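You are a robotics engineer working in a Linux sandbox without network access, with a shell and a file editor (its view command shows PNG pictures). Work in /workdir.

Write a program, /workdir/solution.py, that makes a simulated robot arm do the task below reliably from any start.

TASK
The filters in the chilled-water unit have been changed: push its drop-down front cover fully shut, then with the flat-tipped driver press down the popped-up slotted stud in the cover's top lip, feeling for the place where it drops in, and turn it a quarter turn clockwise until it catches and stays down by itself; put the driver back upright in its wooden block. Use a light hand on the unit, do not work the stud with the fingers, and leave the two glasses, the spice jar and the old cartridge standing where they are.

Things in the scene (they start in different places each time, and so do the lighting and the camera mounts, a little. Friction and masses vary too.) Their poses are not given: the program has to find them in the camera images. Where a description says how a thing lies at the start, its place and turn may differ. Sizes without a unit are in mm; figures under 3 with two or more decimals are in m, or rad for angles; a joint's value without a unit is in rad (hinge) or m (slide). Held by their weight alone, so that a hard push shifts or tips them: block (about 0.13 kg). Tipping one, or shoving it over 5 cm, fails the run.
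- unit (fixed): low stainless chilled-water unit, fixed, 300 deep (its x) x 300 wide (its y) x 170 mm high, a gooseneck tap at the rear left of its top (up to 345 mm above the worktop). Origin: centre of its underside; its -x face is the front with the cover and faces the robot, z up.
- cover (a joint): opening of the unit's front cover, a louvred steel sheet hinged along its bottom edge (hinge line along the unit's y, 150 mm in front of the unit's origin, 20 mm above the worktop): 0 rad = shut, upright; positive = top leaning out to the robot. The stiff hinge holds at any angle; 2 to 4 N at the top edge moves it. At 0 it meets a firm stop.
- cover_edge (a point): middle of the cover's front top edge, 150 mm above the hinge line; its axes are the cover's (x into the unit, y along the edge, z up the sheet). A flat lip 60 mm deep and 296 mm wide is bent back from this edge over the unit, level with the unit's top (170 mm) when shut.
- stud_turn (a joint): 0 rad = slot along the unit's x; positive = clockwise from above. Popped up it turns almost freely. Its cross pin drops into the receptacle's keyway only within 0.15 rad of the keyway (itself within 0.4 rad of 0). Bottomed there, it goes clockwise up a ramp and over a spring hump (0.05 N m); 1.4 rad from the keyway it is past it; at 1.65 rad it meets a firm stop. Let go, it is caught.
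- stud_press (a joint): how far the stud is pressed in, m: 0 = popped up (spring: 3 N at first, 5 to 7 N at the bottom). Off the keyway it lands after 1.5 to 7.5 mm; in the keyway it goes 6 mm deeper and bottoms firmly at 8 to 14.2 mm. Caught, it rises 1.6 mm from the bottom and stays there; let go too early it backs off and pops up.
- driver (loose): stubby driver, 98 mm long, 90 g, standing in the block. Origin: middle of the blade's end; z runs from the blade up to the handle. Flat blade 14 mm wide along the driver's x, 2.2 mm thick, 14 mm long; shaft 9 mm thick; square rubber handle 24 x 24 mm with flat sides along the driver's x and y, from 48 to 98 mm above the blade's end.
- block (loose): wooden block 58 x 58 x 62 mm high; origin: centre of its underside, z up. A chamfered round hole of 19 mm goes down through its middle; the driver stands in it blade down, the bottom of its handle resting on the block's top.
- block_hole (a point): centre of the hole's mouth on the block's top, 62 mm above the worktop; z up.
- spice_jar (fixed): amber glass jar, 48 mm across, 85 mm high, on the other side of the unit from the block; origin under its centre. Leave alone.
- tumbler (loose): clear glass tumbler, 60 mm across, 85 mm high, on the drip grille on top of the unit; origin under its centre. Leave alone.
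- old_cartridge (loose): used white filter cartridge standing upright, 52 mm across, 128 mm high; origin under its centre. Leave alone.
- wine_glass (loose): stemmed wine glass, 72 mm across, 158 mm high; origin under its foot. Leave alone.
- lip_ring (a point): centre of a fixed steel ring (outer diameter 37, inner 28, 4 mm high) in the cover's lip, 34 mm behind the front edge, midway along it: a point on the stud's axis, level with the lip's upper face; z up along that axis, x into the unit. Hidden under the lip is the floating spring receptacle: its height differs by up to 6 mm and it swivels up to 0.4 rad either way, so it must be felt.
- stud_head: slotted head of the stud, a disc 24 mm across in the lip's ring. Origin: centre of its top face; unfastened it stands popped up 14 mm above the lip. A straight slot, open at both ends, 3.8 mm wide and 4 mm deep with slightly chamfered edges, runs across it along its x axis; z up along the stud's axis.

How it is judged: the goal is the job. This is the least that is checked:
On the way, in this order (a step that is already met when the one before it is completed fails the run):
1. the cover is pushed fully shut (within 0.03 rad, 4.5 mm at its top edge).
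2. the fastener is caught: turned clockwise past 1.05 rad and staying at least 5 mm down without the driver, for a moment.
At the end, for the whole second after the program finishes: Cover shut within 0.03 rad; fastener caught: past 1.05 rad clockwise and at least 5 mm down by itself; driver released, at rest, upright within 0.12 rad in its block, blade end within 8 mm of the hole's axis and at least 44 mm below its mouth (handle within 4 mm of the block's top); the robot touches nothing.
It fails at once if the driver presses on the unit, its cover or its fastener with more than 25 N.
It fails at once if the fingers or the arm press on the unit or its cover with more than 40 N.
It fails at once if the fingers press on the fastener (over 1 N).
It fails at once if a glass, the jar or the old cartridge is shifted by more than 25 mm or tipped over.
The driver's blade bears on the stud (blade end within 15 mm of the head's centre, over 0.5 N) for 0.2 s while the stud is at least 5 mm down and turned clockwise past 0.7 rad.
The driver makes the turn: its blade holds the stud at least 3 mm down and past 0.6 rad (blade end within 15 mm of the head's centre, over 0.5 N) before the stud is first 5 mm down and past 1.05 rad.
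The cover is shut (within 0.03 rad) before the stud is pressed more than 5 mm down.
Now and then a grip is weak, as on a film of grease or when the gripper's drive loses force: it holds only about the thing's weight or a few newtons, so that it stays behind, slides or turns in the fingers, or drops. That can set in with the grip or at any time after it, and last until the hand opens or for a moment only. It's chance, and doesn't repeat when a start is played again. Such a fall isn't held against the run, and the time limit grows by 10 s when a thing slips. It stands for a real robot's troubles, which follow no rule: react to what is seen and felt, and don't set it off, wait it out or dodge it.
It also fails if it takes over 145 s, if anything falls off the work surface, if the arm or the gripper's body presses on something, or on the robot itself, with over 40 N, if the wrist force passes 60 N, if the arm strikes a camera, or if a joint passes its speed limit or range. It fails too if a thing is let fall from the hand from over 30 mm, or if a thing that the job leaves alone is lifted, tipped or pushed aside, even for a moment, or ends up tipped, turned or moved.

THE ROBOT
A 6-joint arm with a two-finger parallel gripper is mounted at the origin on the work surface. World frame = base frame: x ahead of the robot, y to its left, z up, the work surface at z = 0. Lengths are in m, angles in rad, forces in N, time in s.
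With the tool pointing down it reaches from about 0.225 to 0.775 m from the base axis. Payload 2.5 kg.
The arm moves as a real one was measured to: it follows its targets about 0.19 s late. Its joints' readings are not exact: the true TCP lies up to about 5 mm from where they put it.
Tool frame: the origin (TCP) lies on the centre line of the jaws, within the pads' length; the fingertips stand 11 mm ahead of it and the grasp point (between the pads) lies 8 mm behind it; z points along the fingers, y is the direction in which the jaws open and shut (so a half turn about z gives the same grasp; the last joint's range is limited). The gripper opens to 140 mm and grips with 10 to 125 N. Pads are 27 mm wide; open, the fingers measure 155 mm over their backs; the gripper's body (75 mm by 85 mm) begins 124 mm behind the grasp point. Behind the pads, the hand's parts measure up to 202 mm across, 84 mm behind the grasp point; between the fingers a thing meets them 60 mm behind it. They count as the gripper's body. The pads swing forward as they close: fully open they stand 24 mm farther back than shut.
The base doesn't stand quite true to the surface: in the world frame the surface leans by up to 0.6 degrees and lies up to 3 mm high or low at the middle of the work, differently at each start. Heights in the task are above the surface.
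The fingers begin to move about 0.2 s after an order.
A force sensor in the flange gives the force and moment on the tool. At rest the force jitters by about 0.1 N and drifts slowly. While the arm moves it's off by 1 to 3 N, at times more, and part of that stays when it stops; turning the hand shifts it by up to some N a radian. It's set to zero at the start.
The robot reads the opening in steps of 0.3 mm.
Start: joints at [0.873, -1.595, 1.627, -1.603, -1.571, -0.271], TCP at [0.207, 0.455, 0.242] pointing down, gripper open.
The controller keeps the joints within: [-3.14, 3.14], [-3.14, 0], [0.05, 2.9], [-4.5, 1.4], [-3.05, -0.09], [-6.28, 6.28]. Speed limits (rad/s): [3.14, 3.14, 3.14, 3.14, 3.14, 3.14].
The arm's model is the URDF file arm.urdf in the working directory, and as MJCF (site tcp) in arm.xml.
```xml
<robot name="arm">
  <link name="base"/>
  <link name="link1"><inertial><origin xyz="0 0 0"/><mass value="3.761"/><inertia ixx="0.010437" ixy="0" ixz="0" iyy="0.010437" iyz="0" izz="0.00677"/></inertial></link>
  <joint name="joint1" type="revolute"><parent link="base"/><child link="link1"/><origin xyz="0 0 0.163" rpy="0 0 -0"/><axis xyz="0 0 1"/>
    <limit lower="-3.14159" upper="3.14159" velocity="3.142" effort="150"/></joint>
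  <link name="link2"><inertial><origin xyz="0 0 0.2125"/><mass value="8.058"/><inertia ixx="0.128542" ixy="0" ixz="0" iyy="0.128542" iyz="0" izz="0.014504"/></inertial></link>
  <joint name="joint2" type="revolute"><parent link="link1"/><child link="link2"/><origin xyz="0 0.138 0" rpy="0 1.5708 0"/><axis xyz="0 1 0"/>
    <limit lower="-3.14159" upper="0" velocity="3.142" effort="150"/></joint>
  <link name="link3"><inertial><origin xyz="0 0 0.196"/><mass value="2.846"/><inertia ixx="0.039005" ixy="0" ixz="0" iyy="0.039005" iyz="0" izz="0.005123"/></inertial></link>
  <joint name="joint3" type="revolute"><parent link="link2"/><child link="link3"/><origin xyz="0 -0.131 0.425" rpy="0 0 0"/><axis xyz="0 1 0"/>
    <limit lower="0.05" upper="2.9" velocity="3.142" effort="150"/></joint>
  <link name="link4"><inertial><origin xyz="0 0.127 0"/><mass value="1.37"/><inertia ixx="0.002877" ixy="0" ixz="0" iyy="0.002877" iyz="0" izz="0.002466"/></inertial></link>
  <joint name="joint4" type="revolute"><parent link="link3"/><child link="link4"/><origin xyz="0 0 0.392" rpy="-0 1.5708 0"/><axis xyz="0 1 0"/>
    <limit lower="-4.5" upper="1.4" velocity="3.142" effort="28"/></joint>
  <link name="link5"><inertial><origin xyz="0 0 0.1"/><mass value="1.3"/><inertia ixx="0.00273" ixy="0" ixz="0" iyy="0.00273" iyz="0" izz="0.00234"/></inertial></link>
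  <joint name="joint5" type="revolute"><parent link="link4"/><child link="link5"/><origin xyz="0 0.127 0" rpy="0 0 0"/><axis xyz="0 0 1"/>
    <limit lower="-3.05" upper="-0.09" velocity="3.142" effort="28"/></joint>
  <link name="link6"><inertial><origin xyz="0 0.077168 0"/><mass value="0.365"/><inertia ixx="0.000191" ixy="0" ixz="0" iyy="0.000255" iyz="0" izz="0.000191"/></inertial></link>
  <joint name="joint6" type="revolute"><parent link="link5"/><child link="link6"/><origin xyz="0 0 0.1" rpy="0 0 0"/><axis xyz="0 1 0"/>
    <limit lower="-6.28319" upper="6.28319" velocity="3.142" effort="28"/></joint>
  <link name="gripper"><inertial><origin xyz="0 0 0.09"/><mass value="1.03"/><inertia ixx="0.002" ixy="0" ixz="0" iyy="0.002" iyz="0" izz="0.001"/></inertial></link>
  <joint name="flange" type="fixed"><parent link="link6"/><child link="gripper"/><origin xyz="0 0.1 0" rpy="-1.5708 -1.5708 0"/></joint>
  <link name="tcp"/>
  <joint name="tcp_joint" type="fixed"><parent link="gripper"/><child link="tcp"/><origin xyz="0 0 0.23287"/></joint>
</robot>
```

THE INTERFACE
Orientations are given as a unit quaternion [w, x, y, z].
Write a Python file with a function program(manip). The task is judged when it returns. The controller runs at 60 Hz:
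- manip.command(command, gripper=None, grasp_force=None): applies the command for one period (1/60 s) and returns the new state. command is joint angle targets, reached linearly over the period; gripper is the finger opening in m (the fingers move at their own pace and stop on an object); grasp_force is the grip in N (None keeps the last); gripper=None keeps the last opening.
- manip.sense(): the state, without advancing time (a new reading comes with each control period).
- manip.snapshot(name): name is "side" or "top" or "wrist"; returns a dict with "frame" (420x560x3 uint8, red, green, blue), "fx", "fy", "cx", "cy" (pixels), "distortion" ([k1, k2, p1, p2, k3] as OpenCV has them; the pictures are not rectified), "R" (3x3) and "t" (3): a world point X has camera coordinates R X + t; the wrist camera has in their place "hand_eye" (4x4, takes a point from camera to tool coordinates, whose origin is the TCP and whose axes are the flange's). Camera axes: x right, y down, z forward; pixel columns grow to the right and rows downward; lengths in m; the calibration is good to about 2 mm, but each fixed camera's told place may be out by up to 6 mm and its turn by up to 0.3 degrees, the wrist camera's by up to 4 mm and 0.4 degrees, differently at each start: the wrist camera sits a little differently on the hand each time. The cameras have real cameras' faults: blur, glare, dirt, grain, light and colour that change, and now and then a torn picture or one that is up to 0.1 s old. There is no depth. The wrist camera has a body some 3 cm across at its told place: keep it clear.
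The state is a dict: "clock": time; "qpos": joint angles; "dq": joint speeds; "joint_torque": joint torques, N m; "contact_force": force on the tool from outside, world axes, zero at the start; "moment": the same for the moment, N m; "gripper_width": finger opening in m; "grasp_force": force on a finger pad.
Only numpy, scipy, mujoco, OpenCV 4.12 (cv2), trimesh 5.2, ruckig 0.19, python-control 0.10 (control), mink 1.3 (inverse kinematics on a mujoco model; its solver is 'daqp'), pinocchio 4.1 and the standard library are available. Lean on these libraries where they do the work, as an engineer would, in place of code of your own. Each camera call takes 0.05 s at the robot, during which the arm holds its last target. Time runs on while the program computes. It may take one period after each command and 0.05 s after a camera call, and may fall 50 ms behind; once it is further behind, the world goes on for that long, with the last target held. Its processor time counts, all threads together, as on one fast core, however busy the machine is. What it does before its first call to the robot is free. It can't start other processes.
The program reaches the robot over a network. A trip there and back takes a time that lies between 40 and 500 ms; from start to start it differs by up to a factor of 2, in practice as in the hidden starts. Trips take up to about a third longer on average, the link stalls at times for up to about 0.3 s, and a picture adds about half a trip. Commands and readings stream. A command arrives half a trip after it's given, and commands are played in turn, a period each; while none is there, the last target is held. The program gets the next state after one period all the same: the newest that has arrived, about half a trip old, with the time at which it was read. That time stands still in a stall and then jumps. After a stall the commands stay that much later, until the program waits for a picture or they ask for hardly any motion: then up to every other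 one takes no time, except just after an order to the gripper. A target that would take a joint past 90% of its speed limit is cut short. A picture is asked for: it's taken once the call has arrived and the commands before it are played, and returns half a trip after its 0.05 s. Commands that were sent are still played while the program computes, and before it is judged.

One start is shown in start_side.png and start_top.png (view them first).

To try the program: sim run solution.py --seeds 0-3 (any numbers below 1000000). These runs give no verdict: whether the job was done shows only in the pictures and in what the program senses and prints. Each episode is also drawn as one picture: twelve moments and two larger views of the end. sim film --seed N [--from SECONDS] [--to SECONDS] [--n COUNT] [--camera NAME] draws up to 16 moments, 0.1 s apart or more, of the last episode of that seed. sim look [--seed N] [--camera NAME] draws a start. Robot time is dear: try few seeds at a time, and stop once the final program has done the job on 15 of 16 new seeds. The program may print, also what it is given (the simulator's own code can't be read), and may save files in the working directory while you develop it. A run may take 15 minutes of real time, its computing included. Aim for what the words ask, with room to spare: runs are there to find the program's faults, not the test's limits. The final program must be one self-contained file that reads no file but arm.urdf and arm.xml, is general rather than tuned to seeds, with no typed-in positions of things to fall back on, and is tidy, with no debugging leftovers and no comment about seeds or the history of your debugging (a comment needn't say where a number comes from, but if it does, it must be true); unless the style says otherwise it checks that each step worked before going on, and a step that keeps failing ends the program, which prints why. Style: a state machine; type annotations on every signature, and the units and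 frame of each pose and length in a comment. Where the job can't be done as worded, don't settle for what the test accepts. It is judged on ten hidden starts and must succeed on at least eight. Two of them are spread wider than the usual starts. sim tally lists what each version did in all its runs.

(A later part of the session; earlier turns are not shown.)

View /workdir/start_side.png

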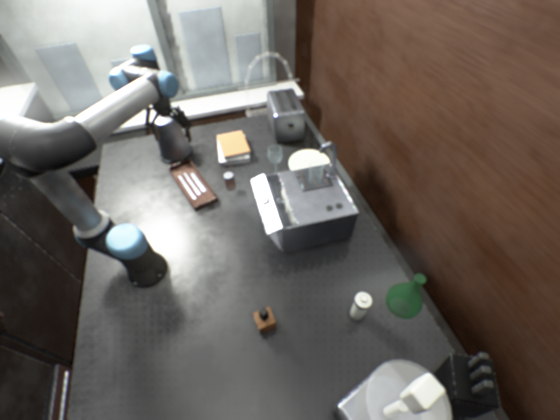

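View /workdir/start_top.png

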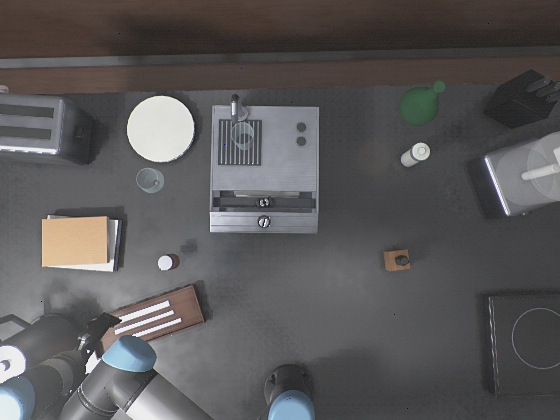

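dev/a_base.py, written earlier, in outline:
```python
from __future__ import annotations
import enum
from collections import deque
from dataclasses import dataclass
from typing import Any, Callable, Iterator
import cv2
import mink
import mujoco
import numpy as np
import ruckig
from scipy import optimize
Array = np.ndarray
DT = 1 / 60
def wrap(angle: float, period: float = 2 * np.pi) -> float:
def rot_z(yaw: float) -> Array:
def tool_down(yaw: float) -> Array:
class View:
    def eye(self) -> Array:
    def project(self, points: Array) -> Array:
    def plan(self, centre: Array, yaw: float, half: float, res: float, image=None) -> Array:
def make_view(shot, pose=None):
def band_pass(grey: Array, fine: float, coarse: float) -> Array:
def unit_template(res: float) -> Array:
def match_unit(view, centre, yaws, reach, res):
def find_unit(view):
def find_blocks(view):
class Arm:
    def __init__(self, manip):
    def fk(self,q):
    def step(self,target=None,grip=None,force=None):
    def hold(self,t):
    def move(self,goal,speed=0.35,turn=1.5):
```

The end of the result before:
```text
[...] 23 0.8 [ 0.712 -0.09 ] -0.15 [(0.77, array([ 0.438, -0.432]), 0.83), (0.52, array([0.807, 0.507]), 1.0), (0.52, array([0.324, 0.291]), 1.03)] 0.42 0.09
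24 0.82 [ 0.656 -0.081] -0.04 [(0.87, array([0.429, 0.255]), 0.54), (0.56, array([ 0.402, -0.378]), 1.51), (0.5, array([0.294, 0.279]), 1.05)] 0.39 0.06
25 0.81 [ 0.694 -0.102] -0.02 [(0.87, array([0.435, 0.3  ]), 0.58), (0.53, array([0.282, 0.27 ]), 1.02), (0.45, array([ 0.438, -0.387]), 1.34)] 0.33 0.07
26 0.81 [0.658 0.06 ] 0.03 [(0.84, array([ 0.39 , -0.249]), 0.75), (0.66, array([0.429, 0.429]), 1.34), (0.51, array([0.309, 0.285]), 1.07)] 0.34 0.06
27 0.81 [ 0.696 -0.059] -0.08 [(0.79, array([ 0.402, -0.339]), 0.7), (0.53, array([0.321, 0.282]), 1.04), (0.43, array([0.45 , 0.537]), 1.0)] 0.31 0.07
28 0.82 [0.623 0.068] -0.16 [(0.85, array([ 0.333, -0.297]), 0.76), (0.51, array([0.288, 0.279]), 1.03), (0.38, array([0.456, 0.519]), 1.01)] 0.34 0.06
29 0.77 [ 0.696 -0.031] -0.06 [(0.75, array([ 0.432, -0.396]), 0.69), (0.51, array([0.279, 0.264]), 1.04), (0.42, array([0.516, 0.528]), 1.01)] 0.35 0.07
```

```bash
cd /workdir; cat > dev/e1.py <<'E'
import pickle,time
def program(manip):
    arm=Arm(manip)
    try: run(arm)
    finally: pickle.dump((arm.log,arm.shots,arm.info),open(f'data/e1_{int(time.time())}.pkl','wb'))
def run(arm):
    top=arm.look('top',0); _,U,yaw=find_unit(top); B=find_blocks(top)[0][1]
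    arm.info=dict(U=U,yaw=yaw,B=B); print(arm.info)
    at=lambda x,y,z,a=0:[*(U+rot_z(yaw)@[x,y,0])[:2],z,yaw+a]
    arm.step(grip=0.0,force=40)
    arm.move(arm.target+[0,0,0.06,0])
    arm.move(at(-.29,0.07,.28)); arm.tag='open'; arm.look('wrist')
    arm.move(at(-.29,0.07,.145)); arm.hold(.5); arm.tag='push'
    arm.move(at(-.20,0.07,.16),0.04)
    arm.move(at(-.18,0.07,.165),0.02)
    x=-.18
    while x<-.15:
        x+=.002*DT; arm.step(at(x,.07,.165))
        if np.linalg.norm(arm.state['contact_force'])>9: break
    arm.hold(1.5)
    arm.move(at(-.20,.07,.165),.05); arm.step(grip=.07); arm.move(at(-.2,.07,.24))
    arm.tag='stud'
    arm.move(at(-.116,0,.24)); arm.look('wrist')
    for a in (-1.57,0,1.57,3.14):
        arm.move(at(-.116,0,.24,a)); arm.look('wrist')
    arm.move(at(-.2,0,.26))
    arm.tag='block'
    arm.move([B[0],B[1],.26,0]); arm.look('wrist')
    for a in (0,1.57):
        arm.move([B[0],B[1],.15,a]); arm.look('wrist')
    arm.move([B[0]-.05,B[1],.15,0]); arm.look('wrist')
E
cat dev/a_base.py dev/e1.py > dev/run.py; sim run dev/run.py --seeds 1-2; ls data
```

```text
seed 1: ran (50.82 s, 0.26 s of it while the program computed)
  peaks (forces smoothed over 0.04 s; joint_speed as a share of its limit): {'wrist_N': 21.21, 'joint_speed': 0.47}
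  printed:
    {'U': array([0.70941296, 0.00837259, 0.17      ]), 'yaw': np.float64(0.1300000000000008), 'B': array([ 0.438, -0.408,  0.062])}
seed 2: ran (46.84 s, 0.31 s of it while the program computed)
  peaks (forces smoothed over 0.04 s; joint_speed as a share of its limit): {'wrist_N': 21.87, 'joint_speed': 0.49}
  printed:
    {'U': array([0.70049031, 0.07163531, 0.17      ]), 'yaw': np.float64(-0.12999999999999945), 'B': array([0.438, 0.447, 0.062])}
seed 1 drawn, picture: /workdir/pics/film_3_1.png
seed 2 drawn, picture: /workdir/pics/film_3_2.png
2 run
e1_1799218850.pkl
e1_1799218868.pkl
p0.pkl
top
```

```bash
cd /workdir; cat > dev/v1.py <<'E'
import pickle,glob,cv2,numpy as np,matplotlib; matplotlib.use('Agg'); import matplotlib.pyplot as plt
fs=sorted(glob.glob('data/e1_*'))
fig,ax=plt.subplots(4,2,figsize=(16,12))
for j,f in enumerate(fs):
    log,shots,info=pickle.load(open(f,'rb'))
    ims=[s[2]['frame'][...,::-1] for s in shots[1:]][:10]; ims=[ims[i] for i in (0,1,2,3,4,6,7,8,9)]
    cv2.imwrite(f'/tmp/m{j}.png',np.vstack([np.hstack(ims[i:i+3]) for i in (0,3,6)]))
    A=np.array([l[1] for l in log]); P=np.array([l[1] for l in log if l[0]=='push'])
    t=np.arange(len(P))/60
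    ax[0,j].plot(t,P[:,1]*1e3,t,P[:,5]*1e3);ax[0,j].set_ylim(P[:,1].max()*1e3-25,P[:,1].max()*1e3+1);ax[0,j].grid()
    ax[1,j].plot(t,P[:,9:12]);ax[1,j].grid()
    ax[2,j].plot(A[:,0],A[:,9:12]);ax[2,j].set_ylim(-6,6)
    ax[3,j].plot(A[:,0],A[:,12:15]);ax[3,j].set_ylim(-.3,.3)
    for s in shots: print(s[0],np.round((s[3][:3,3]-s[4][:3])*1e3,2),s[5])
    print(shots[1][2]['hand_eye'])
plt.tight_layout();plt.savefig('/tmp/p.png')
E
python dev/v1.py
```

View /tmp/m0.png

View /tmp/m1.png

View /tmp/p.png

```text
 [0. 0. 0.] 0.5167
open [-0.  0.  0.] 4.2167
stud [-0.    0.01 -0.  ] 19.5917
stud [ 0. -0.  0.] 22.5417
stud [ 0. -0.  0.] 25.4333
stud [-0. -0.  0.] 28.35
stud [ 0. -0.  0.] 31.45
block [-0.  0.  0.] 36.9833
block [-0.    0.    0.01] 39.1333
block [ 0.  0. -0.] 42.0917
block [-0.  0. -0.] 44.925
[[ 1.15807894e-03 -9.75317382e-01 -2.20804581e-01  7.26153333e-02]
 [ 9.99998974e-01  9.43226475e-04  1.07847659e-03  1.57926296e-02]
 [-8.43588238e-04 -2.20805604e-01  9.75317473e-01 -2.12643896e-01]
 [ 0.00000000e+00  0.00000000e+00  0.00000000e+00  1.00000000e+00]]
 [ 0.  0. -0.] 0.5167
open [-0.    0.01 -0.  ] 4.45
stud [-0.01  0.   -0.01] 24.1667
stud [-0. -0.  0.] 27.1167
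stud [ 0. -0. -0.] 30.0167
stud [ 0. -0. -0.] 32.8833
stud [-0. -0.  0.] 35.65
block [ 0.    0.02 -0.01] 41.2167
block [-0.  0. -0.] 43.3583
block [-0.   -0.01  0.  ] 46.2167
block [ 0. -0. -0.] 49.025
[[ 1.15807894e-03 -9.75317382e-01 -2.20804581e-01  7.26163287e-02]
 [ 9.99998974e-01  9.43226475e-04  1.07847659e-03  1.57880658e-02]
 [-8.43588238e-04 -2.20805604e-01  9.75317473e-01 -2.12641307e-01]
 [ 0.00000000e+00  0.00000000e+00  0.00000000e+00  1.00000000e+00]]
```

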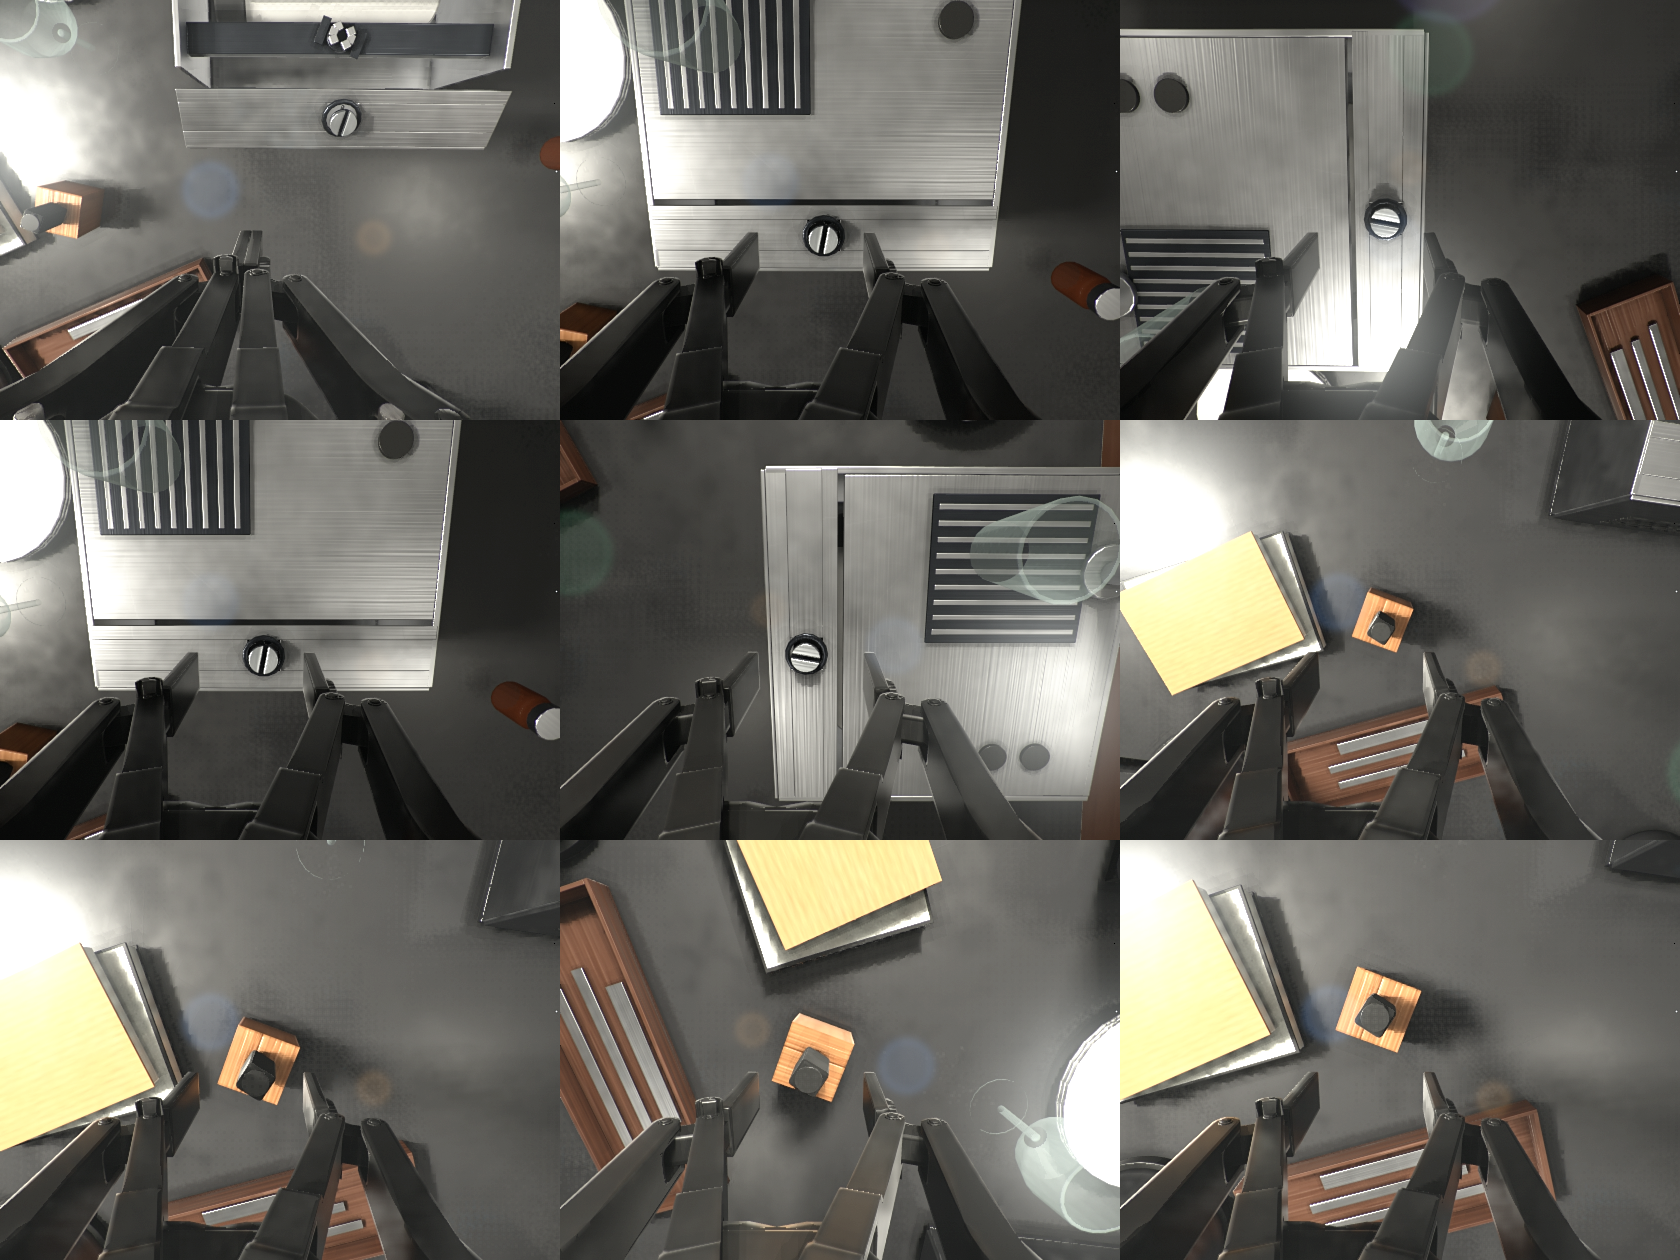

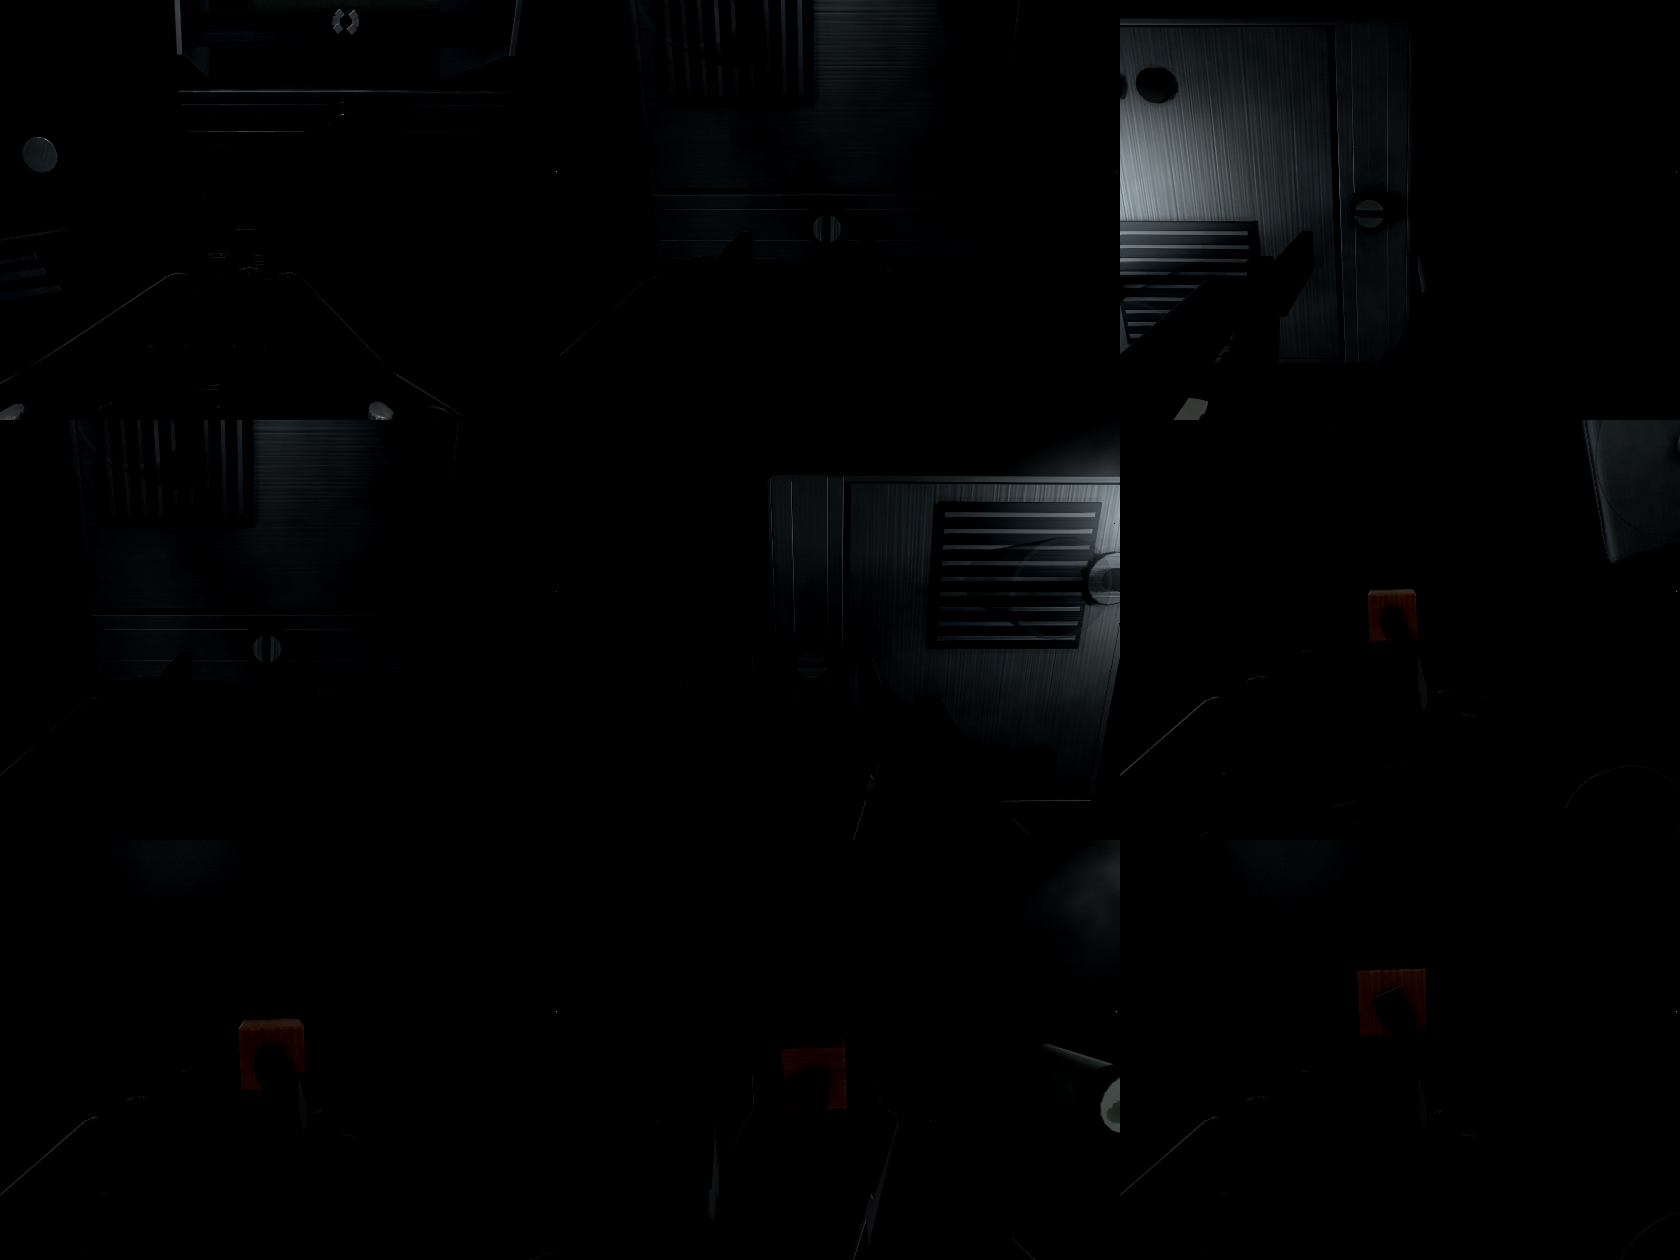

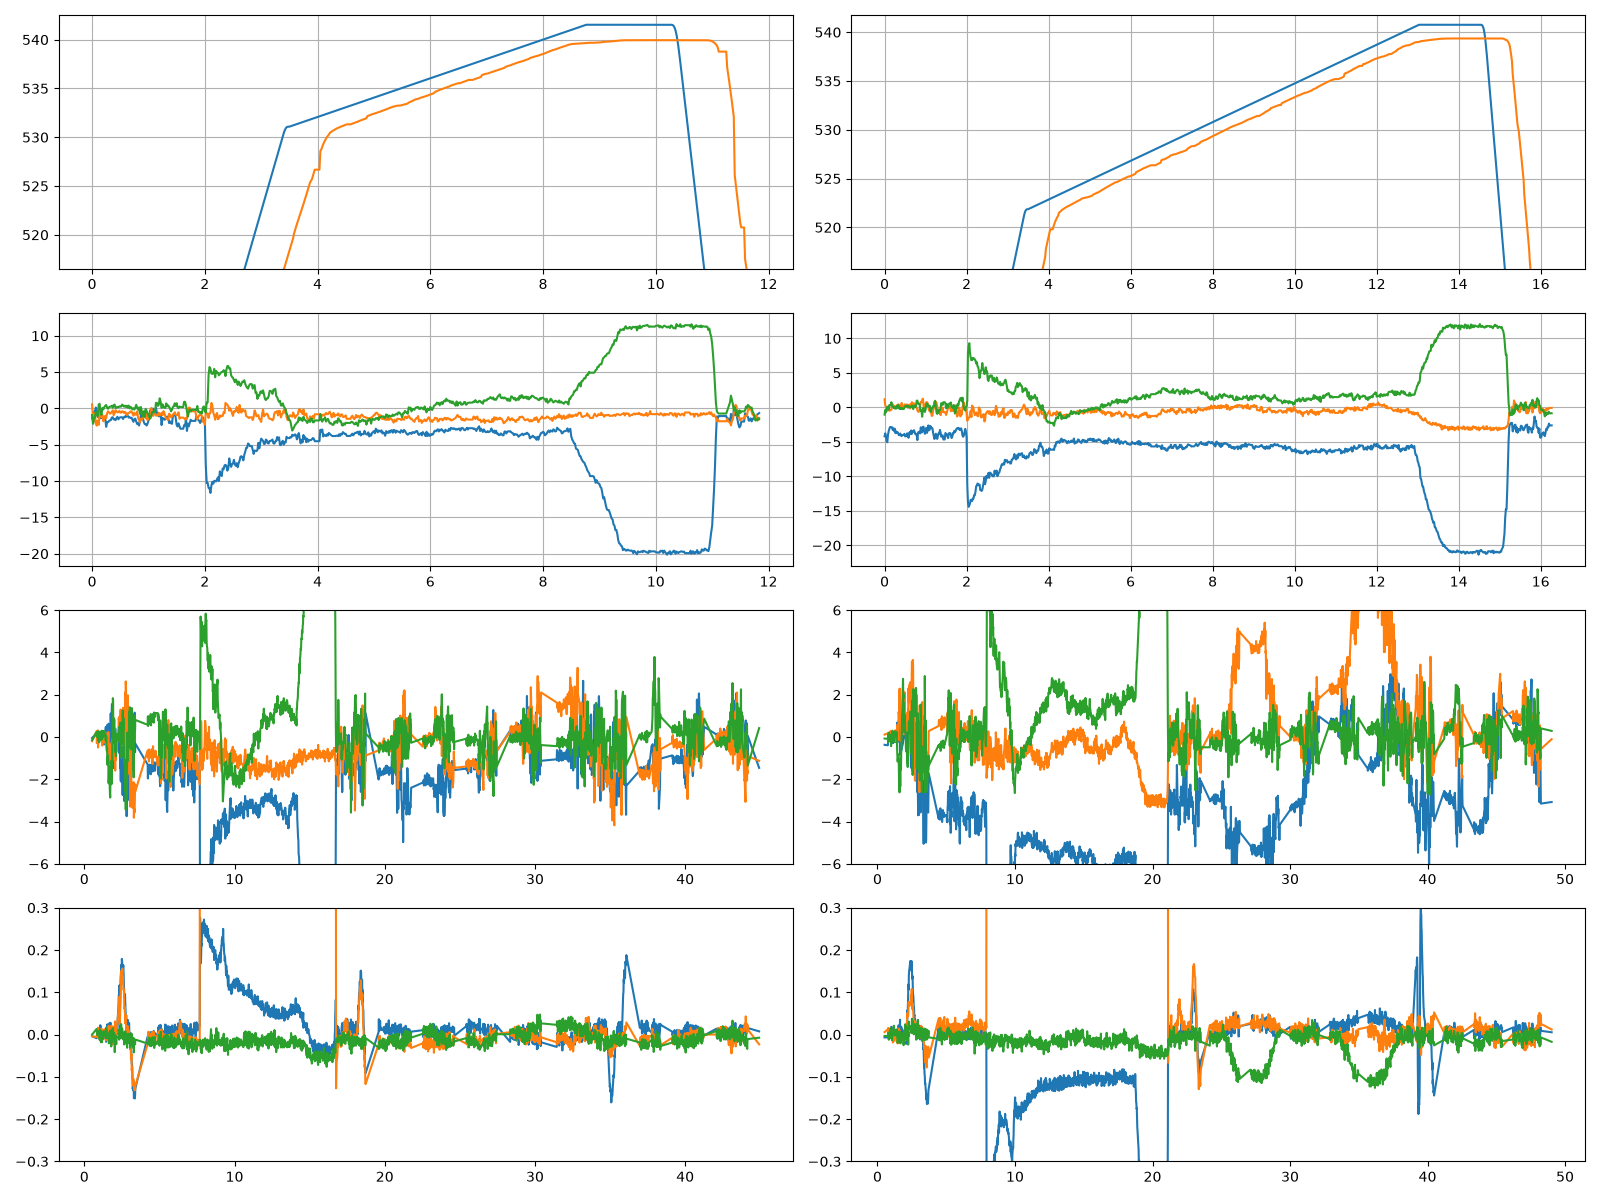

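```bash
cd /workdir; cat > dev/v2.py <<'E'
import pickle,glob,cv2,numpy as np
fs=sorted(glob.glob('data/e1_*'));rows=[]
for j,f in enumerate(fs):
    log,shots,info=pickle.load(open(f,'rb'))
    for idx in ((2,3,5,6),(7,8,9,10)):
        r=[]
        for i in idx:
            im=shots[i][2]['frame'][140:280,195:335,::-1].astype('f4')
            print(np.percentile(im,[10,50,90,99]))
            if j: im=255*np.log1p(im)/np.log1p(im.max())
            r.append(cv2.resize(im,None,fx=3,fy=3,interpolation=cv2.INTER_CUBIC))
        rows.append(np.hstack(r))
cv2.imwrite('/tmp/m.png',np.vstack(rows))
E
python dev/v2.py; mkdir -p data/wr; for s in $(seq 0 29); do f=$(sim look --seed $s --camera wrist | awk '{print $2}'); mv $f data/wr/$s.png; done; python -c "
import cv2,numpy as np
ims=[cv2.resize(cv2.imread(f'data/wr/{i}.png'),None,fx=.5,fy=.5,interpolation=cv2.INTER_AREA) for i in range(30)]
cv2.imwrite('/tmp/m1.png',np.vstack([np.hstack(ims[i:i+6]) for i in range(0,30,6)]))"
```

View /tmp/m.png

View /tmp/m1.png

```text
[ 54. 128. 154. 172.]
[ 65. 131. 214. 253.]
[ 73. 134. 168. 222.]
[ 32. 116. 149. 165.]
[ 52.  93. 127. 255.]
[ 52. 100. 146. 255.]
[ 58.  94. 173. 255.]
[ 52. 105. 168. 255.]
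[ 0.  0.  6. 20.]
[ 0.  5. 20. 40.]
[ 0.  0.  8. 18.]
[ 0.  0. 33. 48.]
[ 0.  0.  0. 31.]
[ 0.  0.  1. 31.]
[ 0.  0.  0. 23.]
[ 0.  0.  0. 24.]
[ WARN:0@1.382] global loadsave.cpp:1063 imwrite_ Unsupported depth image for selected encoder is fallbacked to CV_8U.
```

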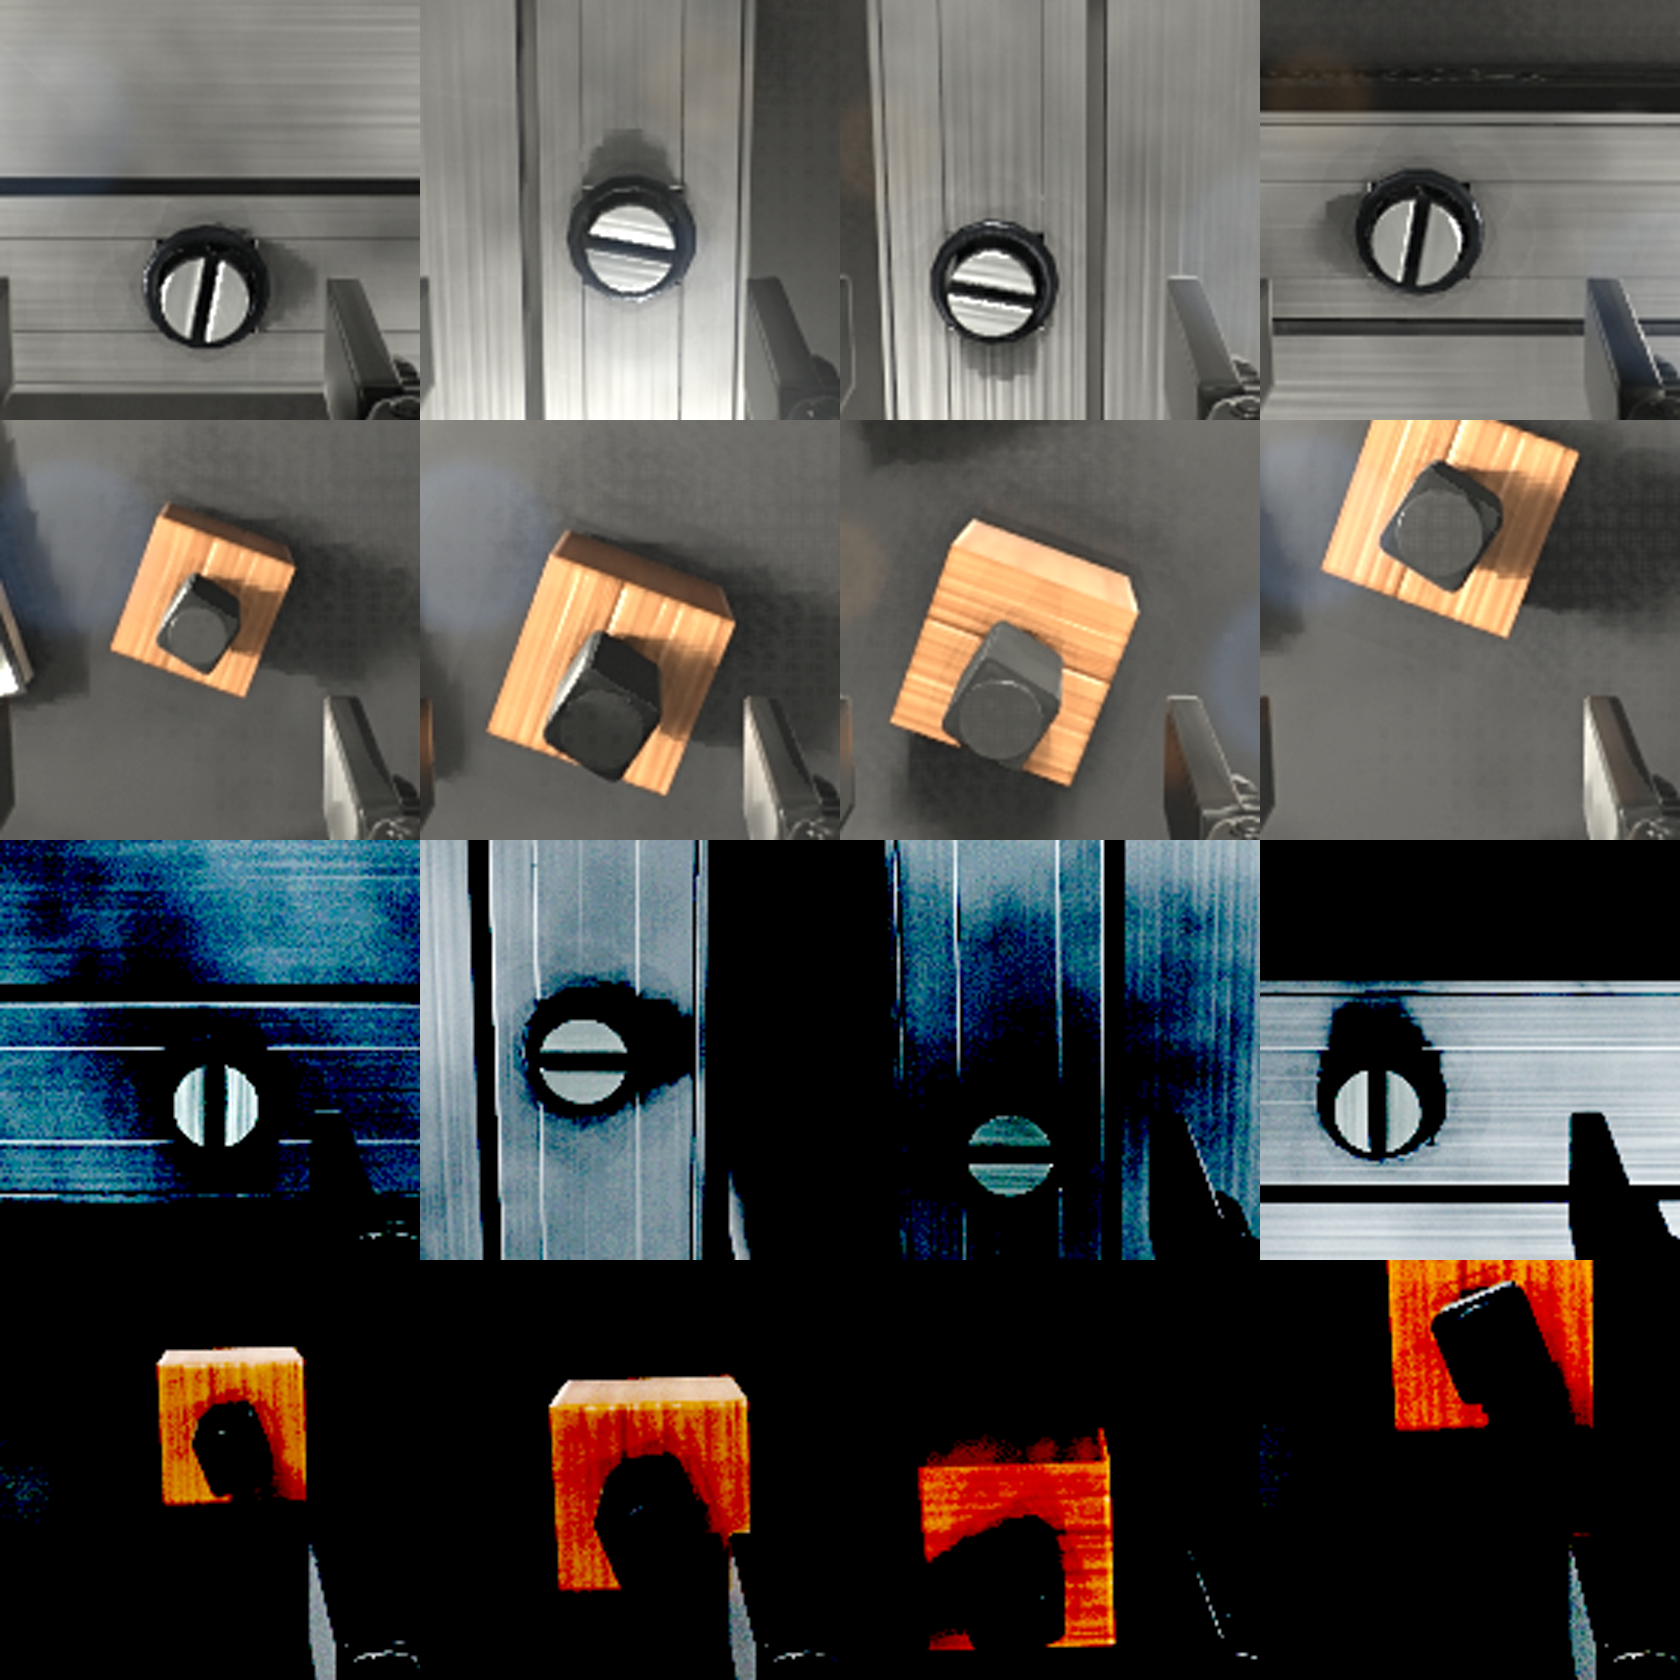

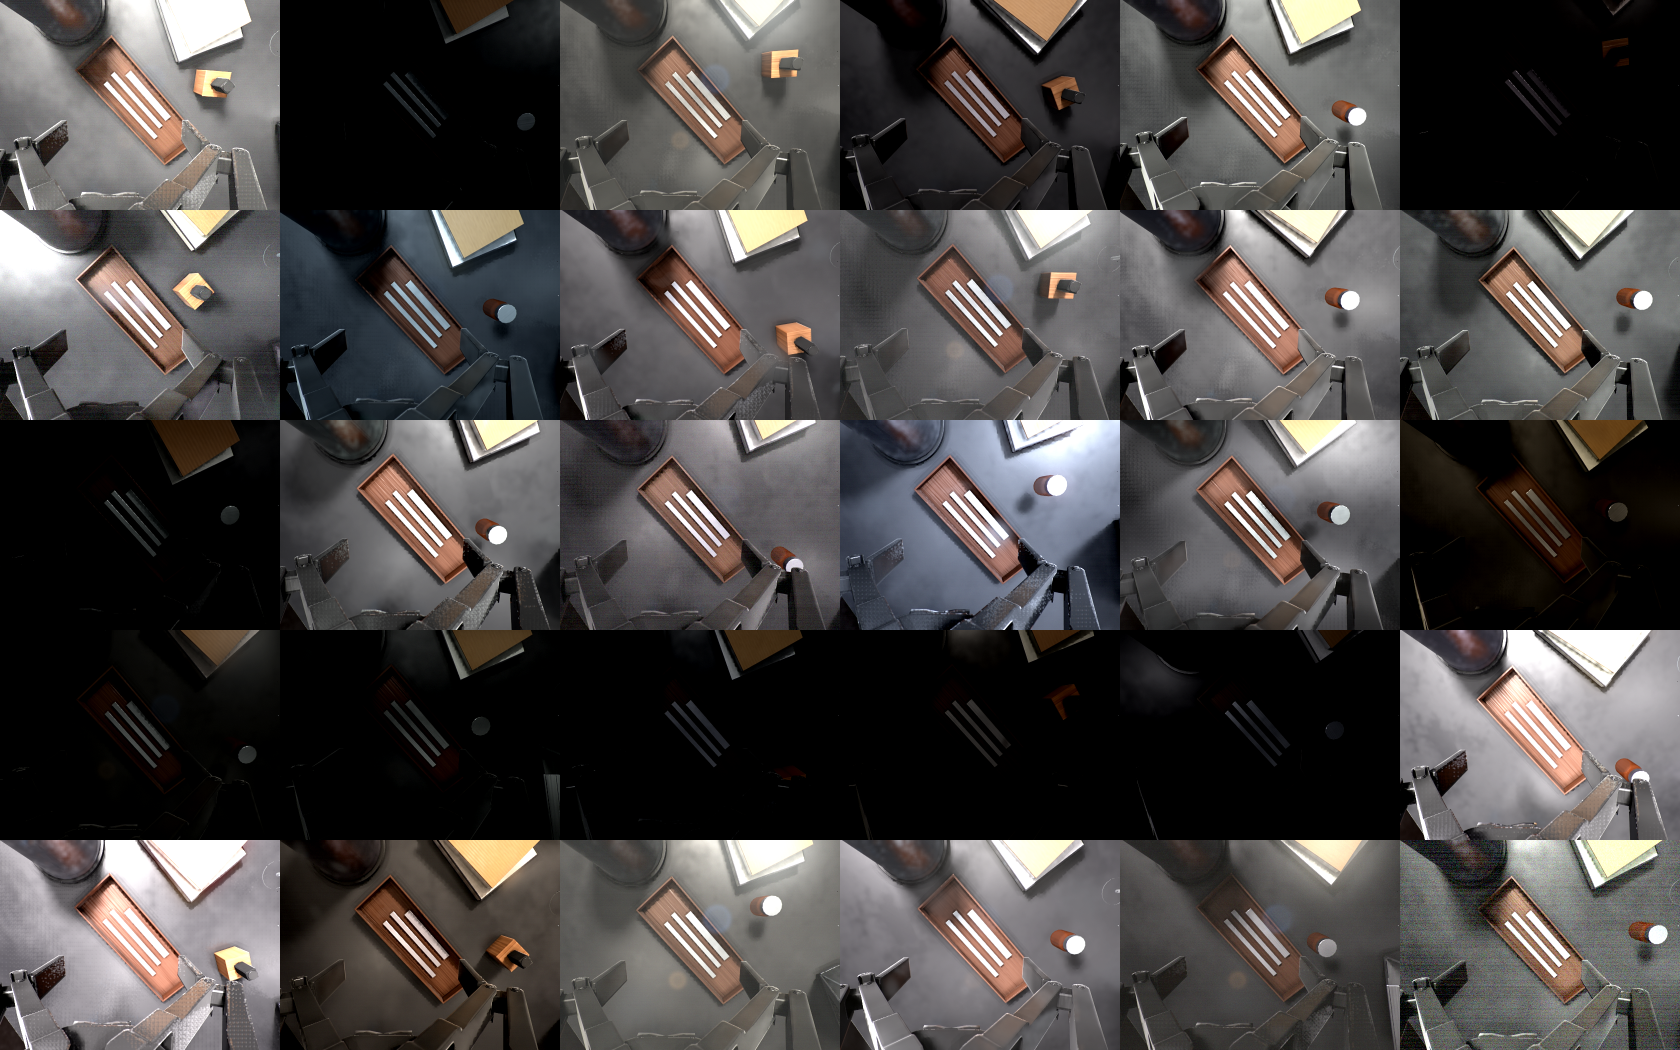

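```bash
cd /workdir; cat > dev/v3.py <<'E'
import pickle,glob,cv2,numpy as np,matplotlib; matplotlib.use('Agg'); import matplotlib.pyplot as plt
import sys; sys.path.insert(0,'dev')
from a_base import *
class M:
    def sense(s): return {'qpos':[0.873, -1.595, 1.627, -1.603, -1.571, -0.271]}
    def command(s,q,**k): return dict(qpos=q,clock=0,contact_force=np.zeros(3),moment=np.zeros(3),gripper_width=0,grasp_force=0,joint_torque=np.zeros(6))
fs=sorted(glob.glob('data/e1_*'))
fig,ax=plt.subplots(4,2,figsize=(16,12))
for j,f in enumerate(fs):
    log,shots,info=pickle.load(open(f,'rb'));A=np.array([l[1] for l in log]);arm=Arm(M());W=[];Tq=[]
    for a in A:
        arm.step(a[5:9]); d=arm.data; mujoco.mj_forward(arm.model,d); J=np.zeros((6,6)); mujoco.mj_jacSite(arm.model,d,J[:3],J[3:],0)
        W.append(np.linalg.solve(J.T,d.qfrc_bias-a[17:23]));Tq.append(d.qfrc_bias-a[17:23])
    W=np.array(W);Tq=np.array(Tq)
    ax[0,j].plot(A[:,0],W[:,:3]);ax[0,j].set_ylim(-25,25)
    ax[1,j].plot(A[:,0],Tq[:,5]);ax[1,j].set_ylim(-2,2)
    ax[2,j].plot(A[:,0],A[:,13:15]);ax[2,j].set_ylim(-2,2)
    ax[3,j].plot(A[:,0],1e3*(A[:,5:8]-A[:,1:4]));ax[3,j].set_ylim(-2,2)
plt.tight_layout();plt.savefig('/tmp/p.png')
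E
python dev/v3.py
```

View /tmp/p.png

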